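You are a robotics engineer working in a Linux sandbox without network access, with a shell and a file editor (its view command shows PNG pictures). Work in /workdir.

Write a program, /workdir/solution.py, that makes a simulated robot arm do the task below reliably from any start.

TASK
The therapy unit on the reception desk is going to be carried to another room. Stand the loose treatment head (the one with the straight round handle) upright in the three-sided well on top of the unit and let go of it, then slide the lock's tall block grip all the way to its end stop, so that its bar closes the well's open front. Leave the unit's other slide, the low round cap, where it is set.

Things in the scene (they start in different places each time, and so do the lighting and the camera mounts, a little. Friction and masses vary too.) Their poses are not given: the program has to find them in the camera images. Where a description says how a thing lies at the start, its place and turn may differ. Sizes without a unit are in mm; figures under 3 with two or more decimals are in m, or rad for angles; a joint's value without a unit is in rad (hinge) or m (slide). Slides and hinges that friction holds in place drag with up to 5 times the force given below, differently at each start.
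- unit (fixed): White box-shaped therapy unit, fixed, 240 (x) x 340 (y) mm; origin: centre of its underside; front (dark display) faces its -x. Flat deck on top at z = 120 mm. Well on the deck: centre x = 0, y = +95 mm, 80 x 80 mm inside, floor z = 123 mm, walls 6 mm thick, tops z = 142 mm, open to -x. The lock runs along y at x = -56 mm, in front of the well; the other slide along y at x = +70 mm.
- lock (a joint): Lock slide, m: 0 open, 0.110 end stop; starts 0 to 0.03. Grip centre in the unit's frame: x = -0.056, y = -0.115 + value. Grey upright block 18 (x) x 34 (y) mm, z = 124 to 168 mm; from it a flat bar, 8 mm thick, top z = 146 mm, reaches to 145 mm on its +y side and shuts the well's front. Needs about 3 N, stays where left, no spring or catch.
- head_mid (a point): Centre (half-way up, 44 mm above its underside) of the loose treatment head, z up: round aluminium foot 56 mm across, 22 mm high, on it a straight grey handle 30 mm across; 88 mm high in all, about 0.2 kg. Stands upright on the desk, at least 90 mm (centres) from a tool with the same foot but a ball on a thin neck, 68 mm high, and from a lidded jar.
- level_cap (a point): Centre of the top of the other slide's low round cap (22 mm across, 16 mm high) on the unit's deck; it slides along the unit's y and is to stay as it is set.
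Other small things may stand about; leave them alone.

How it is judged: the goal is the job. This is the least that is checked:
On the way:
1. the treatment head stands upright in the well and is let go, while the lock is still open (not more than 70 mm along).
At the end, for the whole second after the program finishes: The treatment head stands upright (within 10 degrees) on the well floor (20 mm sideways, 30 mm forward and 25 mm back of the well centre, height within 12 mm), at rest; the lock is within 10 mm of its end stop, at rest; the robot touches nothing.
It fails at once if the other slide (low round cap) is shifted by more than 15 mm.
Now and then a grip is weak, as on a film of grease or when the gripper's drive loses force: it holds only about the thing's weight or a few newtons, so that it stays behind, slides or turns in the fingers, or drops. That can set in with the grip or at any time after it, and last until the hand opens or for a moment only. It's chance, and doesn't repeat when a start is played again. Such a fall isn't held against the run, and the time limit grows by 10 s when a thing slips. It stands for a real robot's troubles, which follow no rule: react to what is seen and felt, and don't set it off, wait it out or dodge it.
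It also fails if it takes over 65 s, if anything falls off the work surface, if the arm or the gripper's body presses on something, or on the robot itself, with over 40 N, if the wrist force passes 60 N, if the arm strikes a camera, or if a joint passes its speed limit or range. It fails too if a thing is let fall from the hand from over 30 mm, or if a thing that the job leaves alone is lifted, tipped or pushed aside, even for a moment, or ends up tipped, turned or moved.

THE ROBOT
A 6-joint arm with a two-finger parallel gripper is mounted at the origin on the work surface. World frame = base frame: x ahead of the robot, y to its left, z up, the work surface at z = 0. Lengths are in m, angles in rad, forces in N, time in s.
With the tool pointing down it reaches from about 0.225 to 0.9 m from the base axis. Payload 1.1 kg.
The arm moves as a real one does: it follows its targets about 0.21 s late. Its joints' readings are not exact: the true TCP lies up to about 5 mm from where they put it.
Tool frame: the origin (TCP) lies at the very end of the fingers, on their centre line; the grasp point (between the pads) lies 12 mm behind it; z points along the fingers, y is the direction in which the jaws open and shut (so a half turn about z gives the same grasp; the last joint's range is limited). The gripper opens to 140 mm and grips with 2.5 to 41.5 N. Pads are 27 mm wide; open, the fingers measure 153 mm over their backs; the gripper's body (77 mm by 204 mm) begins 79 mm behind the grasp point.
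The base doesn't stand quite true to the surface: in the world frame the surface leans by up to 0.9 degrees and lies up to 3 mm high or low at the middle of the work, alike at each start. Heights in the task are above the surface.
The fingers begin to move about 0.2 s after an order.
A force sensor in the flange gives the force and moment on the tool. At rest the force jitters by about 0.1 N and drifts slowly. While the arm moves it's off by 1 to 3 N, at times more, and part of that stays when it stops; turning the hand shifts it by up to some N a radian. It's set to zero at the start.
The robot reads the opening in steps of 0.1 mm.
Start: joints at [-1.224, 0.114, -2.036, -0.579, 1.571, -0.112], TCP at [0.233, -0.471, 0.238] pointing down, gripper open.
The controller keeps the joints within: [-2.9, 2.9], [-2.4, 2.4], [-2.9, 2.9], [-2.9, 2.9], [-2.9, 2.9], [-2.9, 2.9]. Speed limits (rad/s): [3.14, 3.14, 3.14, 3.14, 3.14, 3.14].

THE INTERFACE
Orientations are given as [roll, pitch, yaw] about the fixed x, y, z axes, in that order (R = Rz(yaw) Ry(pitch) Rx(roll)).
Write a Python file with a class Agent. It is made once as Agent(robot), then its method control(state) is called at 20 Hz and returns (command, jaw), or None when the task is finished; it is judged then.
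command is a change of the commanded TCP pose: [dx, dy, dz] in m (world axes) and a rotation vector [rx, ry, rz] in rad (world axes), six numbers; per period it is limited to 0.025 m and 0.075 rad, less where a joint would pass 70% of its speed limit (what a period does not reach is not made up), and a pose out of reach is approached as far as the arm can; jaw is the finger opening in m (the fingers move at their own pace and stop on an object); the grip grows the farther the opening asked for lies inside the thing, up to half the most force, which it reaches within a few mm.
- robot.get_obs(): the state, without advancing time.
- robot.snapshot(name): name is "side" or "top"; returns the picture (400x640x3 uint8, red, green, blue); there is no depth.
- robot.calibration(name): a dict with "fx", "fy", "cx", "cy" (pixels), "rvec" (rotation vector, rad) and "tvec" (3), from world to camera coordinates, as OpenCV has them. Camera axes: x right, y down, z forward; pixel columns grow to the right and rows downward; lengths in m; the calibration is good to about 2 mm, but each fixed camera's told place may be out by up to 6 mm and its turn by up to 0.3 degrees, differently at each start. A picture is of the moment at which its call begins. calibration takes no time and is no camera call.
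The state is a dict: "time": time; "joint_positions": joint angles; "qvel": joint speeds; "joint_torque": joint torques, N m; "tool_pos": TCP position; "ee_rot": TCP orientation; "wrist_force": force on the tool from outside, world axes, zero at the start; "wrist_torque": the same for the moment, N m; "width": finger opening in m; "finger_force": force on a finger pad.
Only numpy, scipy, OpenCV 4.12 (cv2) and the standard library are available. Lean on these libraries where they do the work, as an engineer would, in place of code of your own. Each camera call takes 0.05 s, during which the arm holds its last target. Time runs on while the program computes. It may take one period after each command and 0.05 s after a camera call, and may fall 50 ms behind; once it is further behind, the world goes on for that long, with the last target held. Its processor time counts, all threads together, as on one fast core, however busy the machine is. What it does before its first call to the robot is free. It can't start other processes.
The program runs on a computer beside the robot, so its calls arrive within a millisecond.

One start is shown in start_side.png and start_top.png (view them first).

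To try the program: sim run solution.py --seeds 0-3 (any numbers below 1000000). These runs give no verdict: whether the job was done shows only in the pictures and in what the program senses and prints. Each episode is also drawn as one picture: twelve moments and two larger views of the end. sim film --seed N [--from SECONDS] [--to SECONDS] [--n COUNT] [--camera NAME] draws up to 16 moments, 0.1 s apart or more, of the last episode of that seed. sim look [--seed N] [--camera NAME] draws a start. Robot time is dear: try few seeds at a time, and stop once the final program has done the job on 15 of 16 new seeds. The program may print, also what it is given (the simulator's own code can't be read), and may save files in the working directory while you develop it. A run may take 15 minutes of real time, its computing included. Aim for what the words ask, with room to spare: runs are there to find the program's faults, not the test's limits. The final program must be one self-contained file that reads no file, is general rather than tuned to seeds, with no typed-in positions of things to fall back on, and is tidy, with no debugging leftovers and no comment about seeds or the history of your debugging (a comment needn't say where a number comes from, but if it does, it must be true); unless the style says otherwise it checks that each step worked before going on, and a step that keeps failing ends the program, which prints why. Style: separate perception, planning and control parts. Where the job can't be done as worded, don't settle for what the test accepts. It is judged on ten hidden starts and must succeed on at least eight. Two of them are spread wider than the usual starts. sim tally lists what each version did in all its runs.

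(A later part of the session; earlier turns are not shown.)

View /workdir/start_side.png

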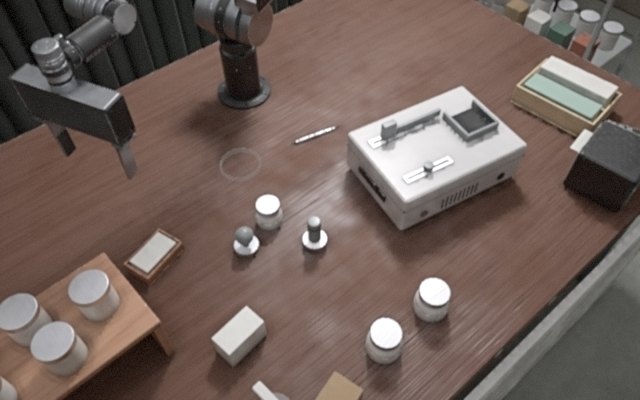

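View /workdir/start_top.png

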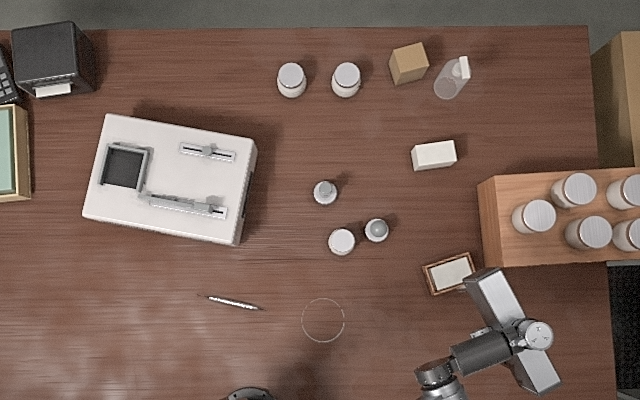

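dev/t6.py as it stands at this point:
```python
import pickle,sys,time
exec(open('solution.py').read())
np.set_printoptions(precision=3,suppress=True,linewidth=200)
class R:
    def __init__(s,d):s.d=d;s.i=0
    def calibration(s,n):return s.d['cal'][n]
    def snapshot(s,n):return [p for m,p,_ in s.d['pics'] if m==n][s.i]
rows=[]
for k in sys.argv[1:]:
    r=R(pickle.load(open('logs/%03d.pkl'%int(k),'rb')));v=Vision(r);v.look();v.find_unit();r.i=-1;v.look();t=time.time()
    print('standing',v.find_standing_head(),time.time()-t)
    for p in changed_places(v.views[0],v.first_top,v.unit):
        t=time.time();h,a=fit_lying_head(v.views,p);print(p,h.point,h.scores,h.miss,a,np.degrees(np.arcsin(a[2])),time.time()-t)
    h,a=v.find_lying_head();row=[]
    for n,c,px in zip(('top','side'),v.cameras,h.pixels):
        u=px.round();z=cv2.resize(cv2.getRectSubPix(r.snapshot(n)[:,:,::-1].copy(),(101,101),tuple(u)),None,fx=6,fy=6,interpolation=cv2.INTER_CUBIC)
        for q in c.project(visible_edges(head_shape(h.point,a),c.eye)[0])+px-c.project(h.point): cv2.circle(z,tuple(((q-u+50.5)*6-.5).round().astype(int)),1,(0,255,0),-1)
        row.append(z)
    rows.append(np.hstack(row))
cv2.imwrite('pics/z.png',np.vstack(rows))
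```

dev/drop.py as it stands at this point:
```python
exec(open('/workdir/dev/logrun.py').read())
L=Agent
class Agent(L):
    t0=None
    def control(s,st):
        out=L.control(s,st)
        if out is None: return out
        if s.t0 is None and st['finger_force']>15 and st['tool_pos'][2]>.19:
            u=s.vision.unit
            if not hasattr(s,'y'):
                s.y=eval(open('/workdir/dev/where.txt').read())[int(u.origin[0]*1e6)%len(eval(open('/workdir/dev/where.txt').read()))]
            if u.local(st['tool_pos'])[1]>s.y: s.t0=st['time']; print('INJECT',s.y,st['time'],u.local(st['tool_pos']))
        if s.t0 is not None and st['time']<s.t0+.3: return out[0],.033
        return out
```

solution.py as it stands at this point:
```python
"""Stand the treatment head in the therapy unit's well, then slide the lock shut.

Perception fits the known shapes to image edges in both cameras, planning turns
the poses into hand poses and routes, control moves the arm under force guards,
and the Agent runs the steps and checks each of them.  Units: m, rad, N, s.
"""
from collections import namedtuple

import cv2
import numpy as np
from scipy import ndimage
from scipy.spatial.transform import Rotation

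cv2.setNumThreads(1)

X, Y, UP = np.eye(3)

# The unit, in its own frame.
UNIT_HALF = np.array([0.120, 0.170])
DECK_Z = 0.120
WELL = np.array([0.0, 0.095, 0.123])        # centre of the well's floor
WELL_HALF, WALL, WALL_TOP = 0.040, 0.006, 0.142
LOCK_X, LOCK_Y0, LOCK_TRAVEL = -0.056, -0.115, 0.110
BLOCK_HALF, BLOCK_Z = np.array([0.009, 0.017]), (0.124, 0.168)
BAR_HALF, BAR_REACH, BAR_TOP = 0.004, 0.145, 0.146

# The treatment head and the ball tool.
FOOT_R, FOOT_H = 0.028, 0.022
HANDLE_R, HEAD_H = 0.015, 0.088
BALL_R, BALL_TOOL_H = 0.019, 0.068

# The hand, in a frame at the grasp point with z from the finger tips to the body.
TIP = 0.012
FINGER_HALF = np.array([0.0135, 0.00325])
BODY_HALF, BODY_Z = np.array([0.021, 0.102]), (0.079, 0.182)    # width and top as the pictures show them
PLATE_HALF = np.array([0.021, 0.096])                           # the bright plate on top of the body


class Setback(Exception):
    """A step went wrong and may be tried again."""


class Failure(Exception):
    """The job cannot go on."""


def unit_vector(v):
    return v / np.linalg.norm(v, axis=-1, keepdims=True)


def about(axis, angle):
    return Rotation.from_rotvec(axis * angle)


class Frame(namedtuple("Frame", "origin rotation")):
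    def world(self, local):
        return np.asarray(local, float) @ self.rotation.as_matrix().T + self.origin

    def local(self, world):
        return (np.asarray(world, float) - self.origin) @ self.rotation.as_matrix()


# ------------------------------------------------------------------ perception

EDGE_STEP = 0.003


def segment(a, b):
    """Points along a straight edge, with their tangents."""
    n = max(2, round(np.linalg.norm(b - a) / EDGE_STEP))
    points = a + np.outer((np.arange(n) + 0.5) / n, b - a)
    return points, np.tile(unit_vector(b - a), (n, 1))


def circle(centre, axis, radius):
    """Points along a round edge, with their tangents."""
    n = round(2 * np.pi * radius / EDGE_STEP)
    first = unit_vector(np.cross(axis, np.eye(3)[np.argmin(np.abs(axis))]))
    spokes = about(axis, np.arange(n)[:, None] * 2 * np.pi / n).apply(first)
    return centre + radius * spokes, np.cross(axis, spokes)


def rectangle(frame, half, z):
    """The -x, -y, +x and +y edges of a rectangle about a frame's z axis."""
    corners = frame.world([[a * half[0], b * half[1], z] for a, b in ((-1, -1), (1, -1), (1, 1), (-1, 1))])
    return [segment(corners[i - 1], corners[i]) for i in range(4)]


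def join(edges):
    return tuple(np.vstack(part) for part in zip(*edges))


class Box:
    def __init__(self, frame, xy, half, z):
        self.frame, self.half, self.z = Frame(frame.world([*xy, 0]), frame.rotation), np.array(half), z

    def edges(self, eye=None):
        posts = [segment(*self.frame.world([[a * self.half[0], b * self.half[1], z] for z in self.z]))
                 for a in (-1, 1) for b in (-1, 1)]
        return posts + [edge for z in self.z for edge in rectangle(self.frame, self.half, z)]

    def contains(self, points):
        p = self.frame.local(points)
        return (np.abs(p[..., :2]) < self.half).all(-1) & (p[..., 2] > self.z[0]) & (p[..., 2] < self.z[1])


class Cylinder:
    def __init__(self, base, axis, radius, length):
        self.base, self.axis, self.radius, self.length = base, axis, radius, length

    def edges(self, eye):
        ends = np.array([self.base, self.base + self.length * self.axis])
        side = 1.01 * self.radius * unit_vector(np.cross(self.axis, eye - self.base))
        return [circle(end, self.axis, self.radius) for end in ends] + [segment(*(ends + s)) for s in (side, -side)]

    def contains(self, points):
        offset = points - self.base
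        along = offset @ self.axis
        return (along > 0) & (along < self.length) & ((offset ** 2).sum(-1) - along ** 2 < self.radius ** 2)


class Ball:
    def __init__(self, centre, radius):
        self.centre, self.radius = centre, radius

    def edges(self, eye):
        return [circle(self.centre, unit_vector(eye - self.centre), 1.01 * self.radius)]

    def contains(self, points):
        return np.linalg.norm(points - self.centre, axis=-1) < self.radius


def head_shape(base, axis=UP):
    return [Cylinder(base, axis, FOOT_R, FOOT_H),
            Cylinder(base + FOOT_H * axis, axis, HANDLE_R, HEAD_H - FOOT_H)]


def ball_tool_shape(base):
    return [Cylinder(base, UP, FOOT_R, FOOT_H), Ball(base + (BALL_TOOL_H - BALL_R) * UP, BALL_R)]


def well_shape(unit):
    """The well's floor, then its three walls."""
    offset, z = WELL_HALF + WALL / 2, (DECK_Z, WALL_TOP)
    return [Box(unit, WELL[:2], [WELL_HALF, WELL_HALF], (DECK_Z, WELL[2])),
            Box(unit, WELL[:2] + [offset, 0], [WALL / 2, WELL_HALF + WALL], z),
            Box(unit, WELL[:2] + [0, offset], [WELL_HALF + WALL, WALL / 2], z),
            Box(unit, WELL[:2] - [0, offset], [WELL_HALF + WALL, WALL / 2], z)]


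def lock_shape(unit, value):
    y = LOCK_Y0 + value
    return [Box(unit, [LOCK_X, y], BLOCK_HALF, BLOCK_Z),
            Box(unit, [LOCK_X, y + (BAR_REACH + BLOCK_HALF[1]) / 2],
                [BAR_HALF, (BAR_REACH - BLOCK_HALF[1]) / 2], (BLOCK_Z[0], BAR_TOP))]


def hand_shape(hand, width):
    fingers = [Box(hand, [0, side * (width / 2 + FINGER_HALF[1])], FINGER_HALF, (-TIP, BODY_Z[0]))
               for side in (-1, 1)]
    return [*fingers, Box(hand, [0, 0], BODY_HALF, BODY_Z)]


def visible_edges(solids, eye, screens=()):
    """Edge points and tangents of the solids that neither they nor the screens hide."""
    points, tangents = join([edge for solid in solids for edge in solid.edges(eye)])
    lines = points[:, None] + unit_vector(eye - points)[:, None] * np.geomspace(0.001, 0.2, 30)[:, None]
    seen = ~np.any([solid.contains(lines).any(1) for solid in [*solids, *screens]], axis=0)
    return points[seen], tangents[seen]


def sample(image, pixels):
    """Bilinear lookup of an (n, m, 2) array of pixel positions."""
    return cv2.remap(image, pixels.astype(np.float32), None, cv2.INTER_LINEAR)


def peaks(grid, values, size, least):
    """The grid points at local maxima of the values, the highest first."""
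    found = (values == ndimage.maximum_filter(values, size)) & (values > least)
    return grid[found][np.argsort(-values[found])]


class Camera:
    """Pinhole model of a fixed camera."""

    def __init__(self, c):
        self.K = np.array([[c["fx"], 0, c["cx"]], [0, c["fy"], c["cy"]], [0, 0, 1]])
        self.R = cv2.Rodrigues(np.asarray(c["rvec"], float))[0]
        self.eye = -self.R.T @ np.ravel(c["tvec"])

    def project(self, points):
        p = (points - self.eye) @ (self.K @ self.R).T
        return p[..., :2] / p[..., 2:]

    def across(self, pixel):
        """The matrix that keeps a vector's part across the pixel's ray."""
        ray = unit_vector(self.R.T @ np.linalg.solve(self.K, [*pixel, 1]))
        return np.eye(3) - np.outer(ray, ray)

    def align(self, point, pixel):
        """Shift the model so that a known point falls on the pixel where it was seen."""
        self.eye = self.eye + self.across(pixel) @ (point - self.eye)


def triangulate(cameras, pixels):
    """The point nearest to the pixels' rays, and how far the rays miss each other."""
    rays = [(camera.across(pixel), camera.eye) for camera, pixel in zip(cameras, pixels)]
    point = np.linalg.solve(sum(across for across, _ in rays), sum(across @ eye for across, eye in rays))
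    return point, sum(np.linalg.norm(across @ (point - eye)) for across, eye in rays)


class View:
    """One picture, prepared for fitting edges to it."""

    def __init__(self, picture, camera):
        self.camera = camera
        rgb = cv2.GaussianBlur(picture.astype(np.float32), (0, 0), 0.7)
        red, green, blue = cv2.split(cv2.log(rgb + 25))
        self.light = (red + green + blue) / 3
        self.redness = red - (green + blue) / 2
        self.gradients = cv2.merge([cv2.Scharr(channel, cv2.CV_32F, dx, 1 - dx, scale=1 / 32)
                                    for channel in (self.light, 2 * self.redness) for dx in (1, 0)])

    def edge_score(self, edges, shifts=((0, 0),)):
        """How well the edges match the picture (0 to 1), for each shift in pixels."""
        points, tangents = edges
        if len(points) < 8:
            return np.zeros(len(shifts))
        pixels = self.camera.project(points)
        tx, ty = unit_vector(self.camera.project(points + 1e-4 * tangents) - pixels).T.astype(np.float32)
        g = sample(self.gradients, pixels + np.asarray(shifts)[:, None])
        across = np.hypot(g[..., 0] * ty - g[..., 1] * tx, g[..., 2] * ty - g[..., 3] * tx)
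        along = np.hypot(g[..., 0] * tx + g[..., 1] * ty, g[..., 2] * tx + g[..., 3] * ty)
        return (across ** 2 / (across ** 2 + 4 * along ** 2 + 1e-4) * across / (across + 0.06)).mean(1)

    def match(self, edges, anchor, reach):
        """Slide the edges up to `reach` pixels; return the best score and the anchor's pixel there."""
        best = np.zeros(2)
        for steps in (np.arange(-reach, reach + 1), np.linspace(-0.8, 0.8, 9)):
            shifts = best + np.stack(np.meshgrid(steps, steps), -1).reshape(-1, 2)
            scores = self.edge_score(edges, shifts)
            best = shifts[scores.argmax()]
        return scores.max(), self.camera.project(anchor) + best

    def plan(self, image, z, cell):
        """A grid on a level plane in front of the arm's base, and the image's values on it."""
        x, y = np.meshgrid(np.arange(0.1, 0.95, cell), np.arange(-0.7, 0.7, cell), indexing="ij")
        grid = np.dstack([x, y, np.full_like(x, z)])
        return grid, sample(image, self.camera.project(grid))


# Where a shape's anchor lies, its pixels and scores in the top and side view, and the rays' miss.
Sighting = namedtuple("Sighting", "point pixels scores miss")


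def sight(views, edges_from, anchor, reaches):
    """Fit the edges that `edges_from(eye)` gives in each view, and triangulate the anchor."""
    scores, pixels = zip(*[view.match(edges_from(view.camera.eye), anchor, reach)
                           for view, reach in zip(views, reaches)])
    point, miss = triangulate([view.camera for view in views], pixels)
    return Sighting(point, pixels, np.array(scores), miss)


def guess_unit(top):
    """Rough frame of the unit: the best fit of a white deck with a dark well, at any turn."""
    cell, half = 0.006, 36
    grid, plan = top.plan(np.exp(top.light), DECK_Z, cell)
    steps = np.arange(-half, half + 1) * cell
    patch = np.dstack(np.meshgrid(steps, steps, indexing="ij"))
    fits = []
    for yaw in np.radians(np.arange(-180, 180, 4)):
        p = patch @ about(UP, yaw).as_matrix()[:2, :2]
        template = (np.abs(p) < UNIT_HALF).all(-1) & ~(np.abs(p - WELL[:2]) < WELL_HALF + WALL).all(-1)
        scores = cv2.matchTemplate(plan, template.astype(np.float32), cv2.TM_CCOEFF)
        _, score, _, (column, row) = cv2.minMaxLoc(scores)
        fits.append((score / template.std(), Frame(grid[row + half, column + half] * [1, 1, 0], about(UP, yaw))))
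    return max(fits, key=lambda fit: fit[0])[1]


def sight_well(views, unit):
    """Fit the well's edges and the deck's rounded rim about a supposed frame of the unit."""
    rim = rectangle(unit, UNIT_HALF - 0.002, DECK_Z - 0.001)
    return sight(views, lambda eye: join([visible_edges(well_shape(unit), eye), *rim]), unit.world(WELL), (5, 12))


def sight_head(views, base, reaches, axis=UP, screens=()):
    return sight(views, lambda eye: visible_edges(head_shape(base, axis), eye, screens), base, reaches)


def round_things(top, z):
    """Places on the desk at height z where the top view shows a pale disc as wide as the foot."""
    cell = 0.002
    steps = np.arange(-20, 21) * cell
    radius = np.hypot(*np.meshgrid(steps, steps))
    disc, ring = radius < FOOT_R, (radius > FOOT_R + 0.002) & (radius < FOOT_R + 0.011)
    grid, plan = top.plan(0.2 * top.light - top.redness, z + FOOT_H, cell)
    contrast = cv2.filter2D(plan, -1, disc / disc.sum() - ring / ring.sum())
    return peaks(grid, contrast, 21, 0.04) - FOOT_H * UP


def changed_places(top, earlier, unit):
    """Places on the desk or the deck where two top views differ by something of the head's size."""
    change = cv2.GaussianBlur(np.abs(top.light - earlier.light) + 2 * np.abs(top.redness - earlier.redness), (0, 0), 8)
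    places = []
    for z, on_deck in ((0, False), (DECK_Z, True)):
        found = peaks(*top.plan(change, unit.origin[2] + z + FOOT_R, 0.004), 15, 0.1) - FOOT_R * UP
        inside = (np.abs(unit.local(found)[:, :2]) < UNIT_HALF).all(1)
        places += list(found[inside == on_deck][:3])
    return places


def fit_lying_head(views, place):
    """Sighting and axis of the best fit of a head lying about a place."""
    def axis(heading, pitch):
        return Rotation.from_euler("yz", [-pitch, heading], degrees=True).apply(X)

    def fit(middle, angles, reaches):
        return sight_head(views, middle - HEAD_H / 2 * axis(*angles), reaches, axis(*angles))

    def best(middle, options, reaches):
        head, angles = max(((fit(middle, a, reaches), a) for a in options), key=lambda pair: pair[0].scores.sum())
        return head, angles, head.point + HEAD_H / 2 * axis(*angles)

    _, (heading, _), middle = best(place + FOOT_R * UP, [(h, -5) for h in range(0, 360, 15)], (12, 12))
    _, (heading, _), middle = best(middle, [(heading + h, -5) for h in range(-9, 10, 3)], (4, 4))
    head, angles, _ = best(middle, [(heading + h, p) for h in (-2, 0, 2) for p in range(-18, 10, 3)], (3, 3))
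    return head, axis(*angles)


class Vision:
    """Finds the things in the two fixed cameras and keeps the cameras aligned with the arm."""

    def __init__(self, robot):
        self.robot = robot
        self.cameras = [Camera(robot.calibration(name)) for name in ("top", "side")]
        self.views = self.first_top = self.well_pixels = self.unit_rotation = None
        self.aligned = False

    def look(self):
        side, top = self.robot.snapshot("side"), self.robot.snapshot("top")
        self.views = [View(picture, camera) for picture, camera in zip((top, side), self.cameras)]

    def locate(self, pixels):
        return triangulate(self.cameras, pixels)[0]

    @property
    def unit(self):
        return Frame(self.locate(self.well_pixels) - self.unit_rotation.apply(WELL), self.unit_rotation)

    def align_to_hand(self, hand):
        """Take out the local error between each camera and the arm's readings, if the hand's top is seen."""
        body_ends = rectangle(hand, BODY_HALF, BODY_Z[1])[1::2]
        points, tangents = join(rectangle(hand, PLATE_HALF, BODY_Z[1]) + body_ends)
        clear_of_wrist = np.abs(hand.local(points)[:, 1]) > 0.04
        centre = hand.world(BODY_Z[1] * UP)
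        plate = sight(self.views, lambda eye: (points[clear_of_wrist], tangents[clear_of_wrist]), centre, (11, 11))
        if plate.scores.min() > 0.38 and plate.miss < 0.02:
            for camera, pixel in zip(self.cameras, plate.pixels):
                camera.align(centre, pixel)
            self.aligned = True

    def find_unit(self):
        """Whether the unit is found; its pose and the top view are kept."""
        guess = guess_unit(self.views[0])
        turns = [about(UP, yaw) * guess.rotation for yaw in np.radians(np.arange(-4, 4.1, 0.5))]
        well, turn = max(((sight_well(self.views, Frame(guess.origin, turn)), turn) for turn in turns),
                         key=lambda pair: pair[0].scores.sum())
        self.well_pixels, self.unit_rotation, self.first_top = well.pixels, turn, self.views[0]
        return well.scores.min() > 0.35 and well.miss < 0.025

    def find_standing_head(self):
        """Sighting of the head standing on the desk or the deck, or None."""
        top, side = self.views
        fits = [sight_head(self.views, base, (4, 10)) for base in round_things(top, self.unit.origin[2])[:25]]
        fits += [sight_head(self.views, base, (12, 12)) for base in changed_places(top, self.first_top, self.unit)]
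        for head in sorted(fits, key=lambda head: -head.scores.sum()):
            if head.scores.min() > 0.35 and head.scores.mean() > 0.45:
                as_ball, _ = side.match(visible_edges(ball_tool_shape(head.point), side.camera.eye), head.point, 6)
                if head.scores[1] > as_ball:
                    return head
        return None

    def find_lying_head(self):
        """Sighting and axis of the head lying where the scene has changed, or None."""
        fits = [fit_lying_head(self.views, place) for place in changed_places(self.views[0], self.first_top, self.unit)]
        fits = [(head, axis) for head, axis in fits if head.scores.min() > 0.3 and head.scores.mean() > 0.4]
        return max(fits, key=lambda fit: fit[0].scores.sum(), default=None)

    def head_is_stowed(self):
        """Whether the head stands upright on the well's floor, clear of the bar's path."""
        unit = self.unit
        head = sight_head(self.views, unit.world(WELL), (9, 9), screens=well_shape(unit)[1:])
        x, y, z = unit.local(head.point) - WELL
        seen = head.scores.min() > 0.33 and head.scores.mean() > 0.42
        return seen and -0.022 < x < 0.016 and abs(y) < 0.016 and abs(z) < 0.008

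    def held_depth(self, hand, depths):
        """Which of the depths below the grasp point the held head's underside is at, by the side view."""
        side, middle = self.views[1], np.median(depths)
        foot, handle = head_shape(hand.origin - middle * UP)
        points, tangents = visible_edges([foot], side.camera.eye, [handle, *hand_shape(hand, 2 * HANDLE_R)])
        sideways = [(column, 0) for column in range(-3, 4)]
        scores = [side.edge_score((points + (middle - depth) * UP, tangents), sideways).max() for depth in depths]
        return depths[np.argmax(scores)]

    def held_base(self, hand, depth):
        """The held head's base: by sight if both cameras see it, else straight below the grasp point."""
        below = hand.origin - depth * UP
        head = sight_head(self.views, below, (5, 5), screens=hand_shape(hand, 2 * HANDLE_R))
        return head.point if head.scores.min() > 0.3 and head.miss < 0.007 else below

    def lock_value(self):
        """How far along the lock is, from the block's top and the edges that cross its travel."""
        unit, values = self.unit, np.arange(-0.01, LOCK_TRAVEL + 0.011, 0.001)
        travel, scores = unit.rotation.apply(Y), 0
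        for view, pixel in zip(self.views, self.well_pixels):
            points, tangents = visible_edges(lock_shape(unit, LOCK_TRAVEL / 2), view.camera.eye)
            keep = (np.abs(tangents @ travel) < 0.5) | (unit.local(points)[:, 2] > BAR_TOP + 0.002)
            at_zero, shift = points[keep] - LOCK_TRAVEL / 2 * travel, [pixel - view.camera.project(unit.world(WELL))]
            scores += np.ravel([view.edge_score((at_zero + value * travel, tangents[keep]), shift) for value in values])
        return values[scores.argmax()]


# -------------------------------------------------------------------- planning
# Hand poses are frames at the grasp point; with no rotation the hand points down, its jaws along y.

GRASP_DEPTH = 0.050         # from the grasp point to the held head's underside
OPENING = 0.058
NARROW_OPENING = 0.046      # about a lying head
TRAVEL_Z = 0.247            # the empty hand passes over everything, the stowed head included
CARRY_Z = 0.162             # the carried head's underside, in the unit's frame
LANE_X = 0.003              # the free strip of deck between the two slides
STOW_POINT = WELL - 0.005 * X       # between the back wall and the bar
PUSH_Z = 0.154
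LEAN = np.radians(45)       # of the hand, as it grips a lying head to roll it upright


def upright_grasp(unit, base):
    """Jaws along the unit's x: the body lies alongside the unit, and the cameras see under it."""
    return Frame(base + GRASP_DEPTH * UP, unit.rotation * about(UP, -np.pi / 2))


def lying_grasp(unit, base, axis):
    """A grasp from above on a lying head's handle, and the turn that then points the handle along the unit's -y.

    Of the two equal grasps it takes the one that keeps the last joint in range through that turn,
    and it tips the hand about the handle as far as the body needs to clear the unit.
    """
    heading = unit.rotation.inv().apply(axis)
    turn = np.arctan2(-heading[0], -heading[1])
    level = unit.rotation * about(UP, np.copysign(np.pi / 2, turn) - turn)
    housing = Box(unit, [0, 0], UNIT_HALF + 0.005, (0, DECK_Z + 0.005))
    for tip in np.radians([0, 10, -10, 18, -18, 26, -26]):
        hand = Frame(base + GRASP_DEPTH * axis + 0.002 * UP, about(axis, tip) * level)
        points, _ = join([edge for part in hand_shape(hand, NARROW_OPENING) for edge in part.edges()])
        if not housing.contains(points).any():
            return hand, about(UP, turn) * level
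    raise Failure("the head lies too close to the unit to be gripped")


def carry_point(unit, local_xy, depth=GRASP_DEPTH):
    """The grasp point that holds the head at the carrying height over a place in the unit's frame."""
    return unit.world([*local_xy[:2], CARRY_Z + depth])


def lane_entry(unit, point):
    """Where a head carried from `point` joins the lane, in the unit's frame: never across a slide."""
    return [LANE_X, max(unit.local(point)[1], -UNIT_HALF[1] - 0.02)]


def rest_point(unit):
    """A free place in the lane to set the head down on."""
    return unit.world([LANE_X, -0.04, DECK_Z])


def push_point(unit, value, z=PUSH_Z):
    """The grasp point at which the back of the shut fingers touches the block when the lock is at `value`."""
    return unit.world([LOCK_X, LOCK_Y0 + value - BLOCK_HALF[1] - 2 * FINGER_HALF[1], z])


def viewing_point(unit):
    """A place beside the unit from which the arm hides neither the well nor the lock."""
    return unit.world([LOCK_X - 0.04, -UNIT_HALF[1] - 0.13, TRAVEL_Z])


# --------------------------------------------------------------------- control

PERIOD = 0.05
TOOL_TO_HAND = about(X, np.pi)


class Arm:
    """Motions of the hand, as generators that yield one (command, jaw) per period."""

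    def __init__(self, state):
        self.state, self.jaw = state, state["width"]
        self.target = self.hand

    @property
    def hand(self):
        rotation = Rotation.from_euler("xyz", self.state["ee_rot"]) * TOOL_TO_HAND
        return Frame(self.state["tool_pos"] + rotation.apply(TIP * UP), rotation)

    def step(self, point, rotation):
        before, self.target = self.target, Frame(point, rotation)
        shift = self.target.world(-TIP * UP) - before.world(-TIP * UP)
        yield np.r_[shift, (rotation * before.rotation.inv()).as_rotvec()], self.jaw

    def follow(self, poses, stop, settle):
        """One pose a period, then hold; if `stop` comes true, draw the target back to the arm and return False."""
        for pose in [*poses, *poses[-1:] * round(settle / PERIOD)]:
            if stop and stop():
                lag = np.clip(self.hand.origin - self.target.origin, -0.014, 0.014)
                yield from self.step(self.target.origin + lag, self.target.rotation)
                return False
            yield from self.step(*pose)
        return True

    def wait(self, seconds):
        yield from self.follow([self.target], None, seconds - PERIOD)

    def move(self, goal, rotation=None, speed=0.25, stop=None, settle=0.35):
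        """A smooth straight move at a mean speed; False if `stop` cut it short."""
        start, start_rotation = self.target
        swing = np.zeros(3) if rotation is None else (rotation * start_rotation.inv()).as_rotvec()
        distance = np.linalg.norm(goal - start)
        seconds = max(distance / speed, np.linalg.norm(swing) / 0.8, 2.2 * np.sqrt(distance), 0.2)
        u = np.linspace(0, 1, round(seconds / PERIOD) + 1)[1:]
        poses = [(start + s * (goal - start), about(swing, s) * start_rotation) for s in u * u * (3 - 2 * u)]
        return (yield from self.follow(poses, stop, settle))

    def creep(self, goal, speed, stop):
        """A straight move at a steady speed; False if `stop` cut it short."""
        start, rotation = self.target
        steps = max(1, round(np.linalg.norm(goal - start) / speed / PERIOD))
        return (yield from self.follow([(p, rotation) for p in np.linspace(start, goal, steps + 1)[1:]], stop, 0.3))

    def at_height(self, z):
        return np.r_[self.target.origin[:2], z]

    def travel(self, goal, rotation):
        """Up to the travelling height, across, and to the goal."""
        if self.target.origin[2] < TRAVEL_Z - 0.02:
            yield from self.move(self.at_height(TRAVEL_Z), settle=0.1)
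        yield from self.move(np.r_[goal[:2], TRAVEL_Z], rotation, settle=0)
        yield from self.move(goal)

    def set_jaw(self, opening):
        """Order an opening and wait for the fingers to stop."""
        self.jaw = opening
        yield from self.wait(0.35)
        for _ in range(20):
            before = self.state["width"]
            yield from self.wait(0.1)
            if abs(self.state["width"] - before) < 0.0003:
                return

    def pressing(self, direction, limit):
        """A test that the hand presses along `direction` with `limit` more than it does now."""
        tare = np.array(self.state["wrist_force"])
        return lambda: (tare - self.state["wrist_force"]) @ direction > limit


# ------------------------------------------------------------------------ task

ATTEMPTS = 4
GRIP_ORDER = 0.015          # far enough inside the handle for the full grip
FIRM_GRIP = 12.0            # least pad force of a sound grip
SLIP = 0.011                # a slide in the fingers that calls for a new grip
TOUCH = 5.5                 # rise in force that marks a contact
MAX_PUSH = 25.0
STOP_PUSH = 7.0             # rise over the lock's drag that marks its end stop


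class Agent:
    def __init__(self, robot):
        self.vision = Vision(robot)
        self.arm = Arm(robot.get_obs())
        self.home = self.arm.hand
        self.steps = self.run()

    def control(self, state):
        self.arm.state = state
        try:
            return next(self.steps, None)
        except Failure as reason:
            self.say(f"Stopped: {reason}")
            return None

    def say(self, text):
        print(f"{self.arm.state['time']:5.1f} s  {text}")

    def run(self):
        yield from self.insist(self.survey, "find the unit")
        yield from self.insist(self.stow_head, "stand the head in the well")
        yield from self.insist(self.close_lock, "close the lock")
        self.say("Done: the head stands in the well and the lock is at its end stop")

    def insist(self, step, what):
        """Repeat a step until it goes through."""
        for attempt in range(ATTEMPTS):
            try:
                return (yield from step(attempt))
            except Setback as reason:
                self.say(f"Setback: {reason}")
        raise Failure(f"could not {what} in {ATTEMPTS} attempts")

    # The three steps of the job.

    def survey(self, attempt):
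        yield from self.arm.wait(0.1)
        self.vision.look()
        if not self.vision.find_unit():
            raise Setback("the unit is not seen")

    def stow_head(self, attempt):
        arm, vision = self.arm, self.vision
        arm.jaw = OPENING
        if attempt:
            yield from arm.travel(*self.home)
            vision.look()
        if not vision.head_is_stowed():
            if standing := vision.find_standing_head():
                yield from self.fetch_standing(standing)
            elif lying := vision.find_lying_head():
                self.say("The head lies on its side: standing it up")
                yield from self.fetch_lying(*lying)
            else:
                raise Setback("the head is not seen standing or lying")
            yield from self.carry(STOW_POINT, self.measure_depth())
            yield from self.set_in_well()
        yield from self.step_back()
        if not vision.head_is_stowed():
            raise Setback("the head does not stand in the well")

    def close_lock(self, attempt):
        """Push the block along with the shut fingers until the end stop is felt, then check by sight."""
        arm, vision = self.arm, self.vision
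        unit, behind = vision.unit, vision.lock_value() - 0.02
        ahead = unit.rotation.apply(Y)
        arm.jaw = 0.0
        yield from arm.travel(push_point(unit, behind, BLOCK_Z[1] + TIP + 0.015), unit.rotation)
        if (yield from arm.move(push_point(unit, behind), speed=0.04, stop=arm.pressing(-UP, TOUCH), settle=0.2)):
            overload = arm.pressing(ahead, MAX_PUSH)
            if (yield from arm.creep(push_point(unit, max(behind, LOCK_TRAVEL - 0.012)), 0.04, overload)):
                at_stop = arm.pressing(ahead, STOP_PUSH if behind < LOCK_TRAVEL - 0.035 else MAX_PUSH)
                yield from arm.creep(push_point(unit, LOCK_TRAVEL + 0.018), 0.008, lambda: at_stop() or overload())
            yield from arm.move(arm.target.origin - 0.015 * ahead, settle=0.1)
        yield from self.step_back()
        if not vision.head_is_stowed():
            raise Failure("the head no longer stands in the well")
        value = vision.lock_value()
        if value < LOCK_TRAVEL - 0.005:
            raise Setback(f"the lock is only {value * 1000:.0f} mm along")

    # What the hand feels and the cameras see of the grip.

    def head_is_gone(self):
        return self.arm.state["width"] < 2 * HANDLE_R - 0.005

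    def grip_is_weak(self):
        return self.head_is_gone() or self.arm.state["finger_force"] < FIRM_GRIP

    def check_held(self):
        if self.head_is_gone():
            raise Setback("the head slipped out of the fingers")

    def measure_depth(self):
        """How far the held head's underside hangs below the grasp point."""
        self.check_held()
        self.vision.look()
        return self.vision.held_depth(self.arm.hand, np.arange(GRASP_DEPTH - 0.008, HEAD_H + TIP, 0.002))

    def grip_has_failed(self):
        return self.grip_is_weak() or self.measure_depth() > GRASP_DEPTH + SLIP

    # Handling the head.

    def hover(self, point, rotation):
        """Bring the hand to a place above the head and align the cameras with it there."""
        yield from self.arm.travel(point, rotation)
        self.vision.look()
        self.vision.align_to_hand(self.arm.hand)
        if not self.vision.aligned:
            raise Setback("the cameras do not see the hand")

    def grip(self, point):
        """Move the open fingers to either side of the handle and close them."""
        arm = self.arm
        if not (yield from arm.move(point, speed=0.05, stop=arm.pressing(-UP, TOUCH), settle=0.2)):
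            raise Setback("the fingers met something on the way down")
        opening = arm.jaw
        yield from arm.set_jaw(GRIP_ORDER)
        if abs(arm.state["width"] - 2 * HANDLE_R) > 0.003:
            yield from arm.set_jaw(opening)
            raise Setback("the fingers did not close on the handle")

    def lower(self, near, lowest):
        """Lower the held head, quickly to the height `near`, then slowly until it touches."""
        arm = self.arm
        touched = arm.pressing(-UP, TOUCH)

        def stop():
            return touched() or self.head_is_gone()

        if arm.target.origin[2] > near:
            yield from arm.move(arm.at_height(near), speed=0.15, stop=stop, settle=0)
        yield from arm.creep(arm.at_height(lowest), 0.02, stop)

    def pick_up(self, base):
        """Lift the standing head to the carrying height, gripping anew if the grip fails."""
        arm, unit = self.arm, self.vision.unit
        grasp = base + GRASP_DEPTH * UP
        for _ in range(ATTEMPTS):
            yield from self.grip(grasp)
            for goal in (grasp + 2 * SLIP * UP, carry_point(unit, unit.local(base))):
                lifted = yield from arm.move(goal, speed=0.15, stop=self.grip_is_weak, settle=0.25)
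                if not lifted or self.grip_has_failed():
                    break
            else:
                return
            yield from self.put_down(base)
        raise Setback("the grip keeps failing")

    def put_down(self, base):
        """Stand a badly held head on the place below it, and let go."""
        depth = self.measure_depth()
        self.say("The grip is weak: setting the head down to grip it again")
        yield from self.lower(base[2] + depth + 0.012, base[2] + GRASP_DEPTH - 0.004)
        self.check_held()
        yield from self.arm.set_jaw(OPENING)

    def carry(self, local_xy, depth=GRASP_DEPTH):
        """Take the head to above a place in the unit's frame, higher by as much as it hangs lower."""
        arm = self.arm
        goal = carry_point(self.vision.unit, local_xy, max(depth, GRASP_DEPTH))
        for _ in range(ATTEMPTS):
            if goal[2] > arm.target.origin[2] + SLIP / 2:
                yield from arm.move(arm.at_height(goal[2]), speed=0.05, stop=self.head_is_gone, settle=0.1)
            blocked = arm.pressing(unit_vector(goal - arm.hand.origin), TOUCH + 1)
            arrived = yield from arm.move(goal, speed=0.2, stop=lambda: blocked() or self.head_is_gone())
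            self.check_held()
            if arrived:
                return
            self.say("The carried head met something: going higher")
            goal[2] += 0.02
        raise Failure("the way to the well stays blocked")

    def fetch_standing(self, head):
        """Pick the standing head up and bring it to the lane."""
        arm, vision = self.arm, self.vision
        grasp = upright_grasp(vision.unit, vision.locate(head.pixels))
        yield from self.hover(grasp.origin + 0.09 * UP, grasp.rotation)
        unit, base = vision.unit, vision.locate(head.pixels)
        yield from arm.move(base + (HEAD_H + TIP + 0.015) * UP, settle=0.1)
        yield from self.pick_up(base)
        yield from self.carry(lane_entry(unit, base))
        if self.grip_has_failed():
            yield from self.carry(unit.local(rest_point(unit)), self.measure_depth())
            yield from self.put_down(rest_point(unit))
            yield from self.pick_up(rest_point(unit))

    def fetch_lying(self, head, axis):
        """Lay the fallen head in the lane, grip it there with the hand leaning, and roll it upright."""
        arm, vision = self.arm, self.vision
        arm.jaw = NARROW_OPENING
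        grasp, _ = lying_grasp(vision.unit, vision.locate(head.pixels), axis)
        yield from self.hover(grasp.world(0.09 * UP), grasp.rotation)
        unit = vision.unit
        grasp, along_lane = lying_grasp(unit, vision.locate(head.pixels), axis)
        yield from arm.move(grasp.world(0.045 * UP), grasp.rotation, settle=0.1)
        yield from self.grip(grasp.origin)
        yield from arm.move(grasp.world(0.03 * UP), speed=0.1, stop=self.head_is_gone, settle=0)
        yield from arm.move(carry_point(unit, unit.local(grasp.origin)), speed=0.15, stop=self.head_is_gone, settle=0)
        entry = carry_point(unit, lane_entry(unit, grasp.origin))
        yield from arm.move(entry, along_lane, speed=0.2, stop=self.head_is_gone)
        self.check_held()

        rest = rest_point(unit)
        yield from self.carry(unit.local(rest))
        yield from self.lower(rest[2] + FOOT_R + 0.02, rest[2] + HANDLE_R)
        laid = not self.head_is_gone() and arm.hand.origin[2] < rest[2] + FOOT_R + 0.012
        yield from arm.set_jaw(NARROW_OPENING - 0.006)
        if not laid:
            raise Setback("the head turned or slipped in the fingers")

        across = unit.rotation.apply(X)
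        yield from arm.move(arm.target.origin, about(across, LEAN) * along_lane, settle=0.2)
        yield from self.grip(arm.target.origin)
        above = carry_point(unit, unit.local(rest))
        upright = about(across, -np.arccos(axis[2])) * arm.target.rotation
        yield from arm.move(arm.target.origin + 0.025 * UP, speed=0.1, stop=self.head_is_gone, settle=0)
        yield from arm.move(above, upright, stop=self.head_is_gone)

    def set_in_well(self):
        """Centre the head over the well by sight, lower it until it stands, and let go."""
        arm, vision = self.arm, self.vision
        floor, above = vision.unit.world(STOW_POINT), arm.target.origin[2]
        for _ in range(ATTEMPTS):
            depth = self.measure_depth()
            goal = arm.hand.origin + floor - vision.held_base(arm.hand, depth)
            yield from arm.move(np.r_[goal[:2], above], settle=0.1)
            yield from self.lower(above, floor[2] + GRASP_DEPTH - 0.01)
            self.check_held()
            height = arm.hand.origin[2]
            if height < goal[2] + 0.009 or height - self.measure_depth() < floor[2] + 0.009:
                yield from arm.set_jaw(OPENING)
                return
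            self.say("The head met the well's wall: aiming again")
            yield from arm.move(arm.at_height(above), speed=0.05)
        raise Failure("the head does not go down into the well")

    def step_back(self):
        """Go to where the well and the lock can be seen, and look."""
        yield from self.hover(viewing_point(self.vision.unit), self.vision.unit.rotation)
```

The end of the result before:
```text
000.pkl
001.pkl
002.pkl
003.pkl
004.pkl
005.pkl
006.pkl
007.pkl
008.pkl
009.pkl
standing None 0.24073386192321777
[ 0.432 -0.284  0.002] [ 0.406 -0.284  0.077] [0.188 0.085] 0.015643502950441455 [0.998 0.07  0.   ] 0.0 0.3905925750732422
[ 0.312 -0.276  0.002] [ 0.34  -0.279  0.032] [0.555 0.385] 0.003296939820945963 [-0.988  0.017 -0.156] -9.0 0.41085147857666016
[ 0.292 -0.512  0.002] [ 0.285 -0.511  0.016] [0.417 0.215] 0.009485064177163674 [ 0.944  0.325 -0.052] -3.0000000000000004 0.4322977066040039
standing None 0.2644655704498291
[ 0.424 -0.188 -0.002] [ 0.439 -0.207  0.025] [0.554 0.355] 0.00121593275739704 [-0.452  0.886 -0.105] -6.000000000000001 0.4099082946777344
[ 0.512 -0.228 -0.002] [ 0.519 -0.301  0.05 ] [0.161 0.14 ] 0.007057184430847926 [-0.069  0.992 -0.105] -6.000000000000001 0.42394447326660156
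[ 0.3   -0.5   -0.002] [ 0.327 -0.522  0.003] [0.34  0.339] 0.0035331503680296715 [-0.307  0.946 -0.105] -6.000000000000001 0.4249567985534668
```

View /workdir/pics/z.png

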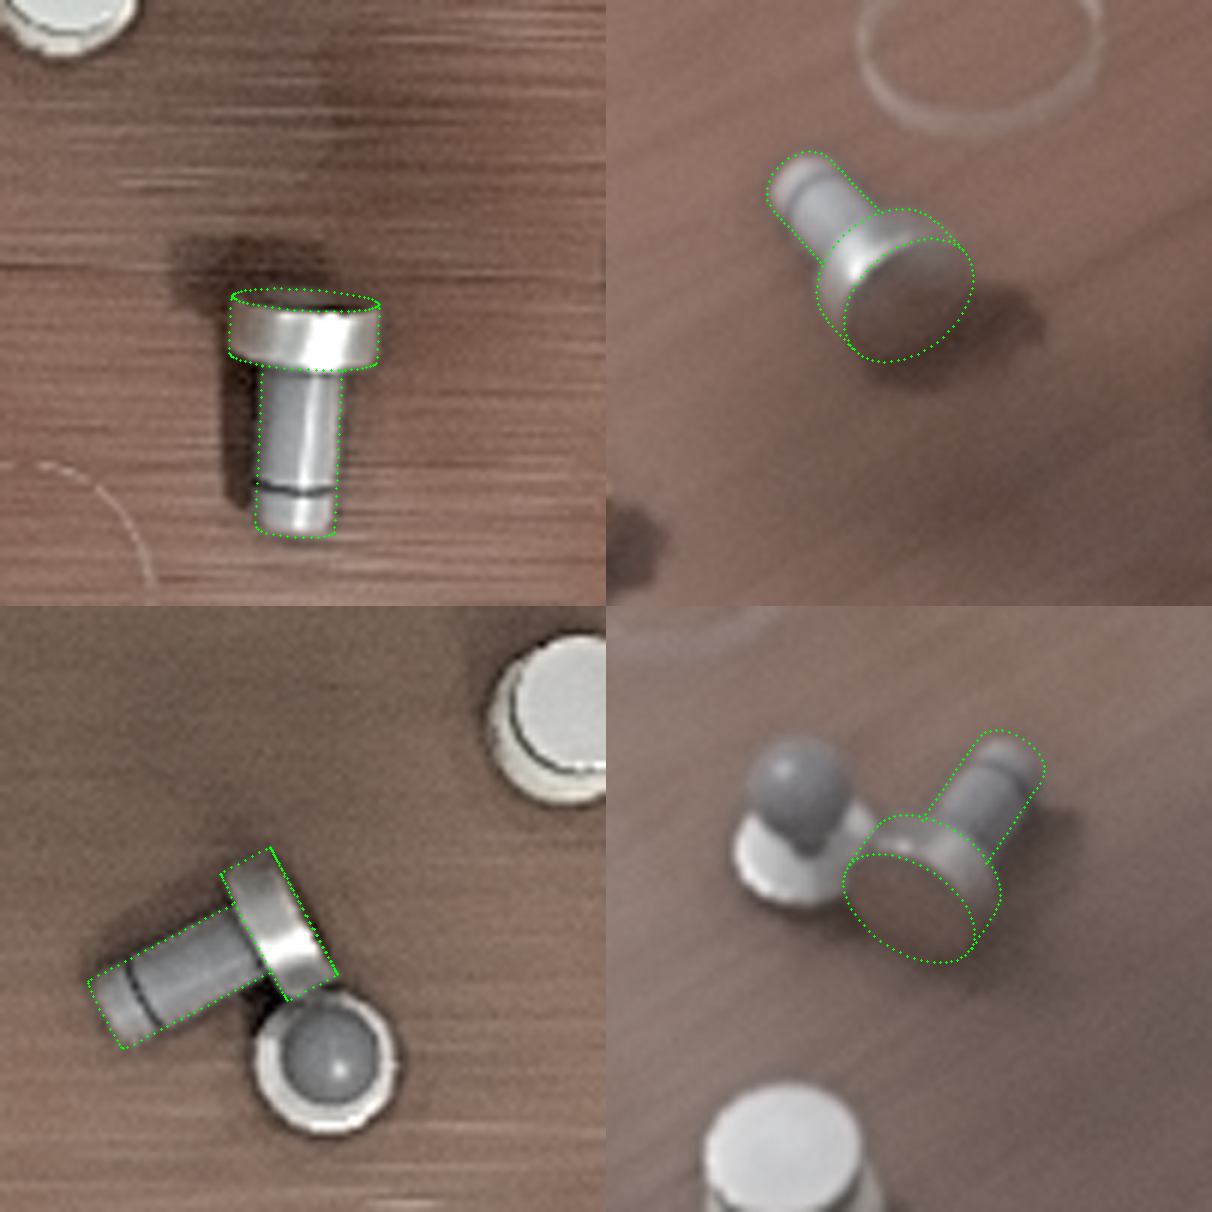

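```bash
cd /workdir; python3 - <<'E'
s=open('solution.py').read()
a=s.index('def fit_lying_head');b=s.index('class Vision')
s=s[:a]+'''def fit_lying_head(views, place):
    """Sighting and axis of the best fit of a head lying about a place, refined from coarse to fine."""
    middle, axis = place + FOOT_R * UP, about(Y, LYING_DIP).apply(X)
    for turns, reach in ((range(0, 360, 15), 12), (range(-9, 10, 3), 4), (range(-2, 3), 3)):
        axes = about(UP, np.radians(turns)[:, None]).apply(axis)
        head, axis = max(((sight_head(views, middle - HEAD_H / 2 * a, (reach, reach), a), a) for a in axes),
                         key=lambda fit: fit[0].scores.sum())
        middle = head.point + HEAD_H / 2 * axis
    return head, axis


'''+s[b:]
s=s.replace('''BALL_R, BALL''','''LYING_DIP = np.arctan2(FOOT_R - HANDLE_R, HEAD_H - FOOT_H)      # of its axis, as it lies on foot and handle
BALL_R, BALL''',1)
s=s.replace("head.scores.min() > 0.3 and head.scores.mean() > 0.4]","head.scores.min() > 0.25 and head.scores.mean() > 0.39]")
s=s.replace("axis + 0.002 * UP","axis + 0.004 * UP").replace("np.radians(45)","np.radians(50)")
s=s.replace("-np.arccos(axis[2]))","-np.pi / 2 - LYING_DIP)")
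open('solution.py','w').write(s)
E
python3 dev/t6.py 8 9; sim run dev/drop.py --seeds 8-11
```

```text
standing None 0.2177143096923828
[ 0.432 -0.284  0.002] [ 0.399 -0.279  0.103] [0.152 0.088] 0.01658675258835713 [ 0.981  0.    -0.193] -11.142889858339318 0.270672082901001
[ 0.312 -0.276  0.002] [ 0.34  -0.28   0.034] [0.552 0.366] 0.0031687025405331267 [-0.981  0.034 -0.193] -11.142889858339318 0.26615381240844727
[ 0.292 -0.512  0.002] [ 0.292 -0.562 -0.026] [0.297 0.173] 0.00430816267817234 [-0.368  0.91  -0.193] -11.142889858339318 0.28359484672546387
standing None 0.2324213981628418
[ 0.424 -0.188 -0.002] [ 0.44  -0.209  0.028] [0.543 0.363] 0.001946801841823392 [-0.445  0.874 -0.193] -11.142889858339316 0.2650456428527832
[ 0.512 -0.228 -0.002] [ 0.51  -0.289  0.024] [0.17  0.143] 0.014567015841907964 [-0.319  0.928 -0.193] -11.142889858339316 0.2723233699798584
[ 0.3   -0.5   -0.002] [ 0.329 -0.524  0.005] [0.364 0.313] 0.0015885262316349116 [-0.336  0.922 -0.193] -11.142889858339316 0.28646349906921387
seed 8: ran (23.53 s, 5.43 s of it while the program computed)
  peaks (forces smoothed over 0.04 s; joint_speed as a share of its limit): {'wrist_N': 2.68, 'joint_speed': 0.35}
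  printed:
    INJECT -0.04 11.0917 [-0.0007 -0.0398  0.2012]
     11.7 s  Setback: the head slipped out of the fingers
     16.0 s  Setback: the head is not seen standing or lying
     18.4 s  Setback: the head is not seen standing or lying
     20.7 s  Setback: the head is not seen standing or lying
     20.7 s  Stopped: could not stand the head in the well in 4 attempts
    log 717
seed 9: ran (25.02 s, 5.22 s of it while the program computed)
  peaks (forces smoothed over 0.04 s; joint_speed as a share of its limit): {'wrist_N': 2.12, 'joint_speed': 0.34}
  printed:
      6.0 s  The grip is weak: setting the head down to grip it again
    INJECT -0.15 13.1417 [ 0.0023 -0.145   0.2006]
     13.8 s  Setback: the head slipped out of the fingers
     17.7 s  Setback: the head is not seen standing or lying
     20.0 s  Setback: the head is not seen standing or lying
     22.2 s  Setback: the head is not seen standing or lying
     22.2 s  Stopped: could not stand the head in the well in 4 attempts
    log 962
seed 10: ran (45.65 s, 1.15 s of it while the program computed)
  peaks (forces smoothed over 0.04 s; joint_speed as a share of its limit): {'wrist_N': 18.32, 'joint_speed': 0.56}
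  printed:
      6.7 s  The grip is weak: setting the head down to grip it again
    INJECT -0.3 12.3167 [-0.0372 -0.2962  0.2015]
     13.0 s  Setback: the head slipped out of the fingers
     44.2 s  Done: the head stands in the well and the lock is at its end stop
    log 6214
seed 11: ran (51.24 s, 2.09 s of it while the program computed)
  peaks (forces smoothed over 0.04 s; joint_speed as a share of its limit): {'wrist_N': 16.17, 'joint_speed': 0.43}
  printed:
    INJECT -0.3 8.9083 [ 0.0277 -0.2875  0.201 ]
      9.6 s  Setback: the head slipped out of the fingers
     12.6 s  The head lies on its side: standing it up
     49.8 s  Done: the head stands in the well and the lock is at its end stop
    log 6927
seed 8 drawn, picture: /workdir/pics/film_41_8.png
seed 9 drawn, picture: /workdir/pics/film_41_9.png
seed 10 drawn, picture: /workdir/pics/film_41_10.png
seed 11 drawn, picture: /workdir/pics/film_41_11.png
4 run
```

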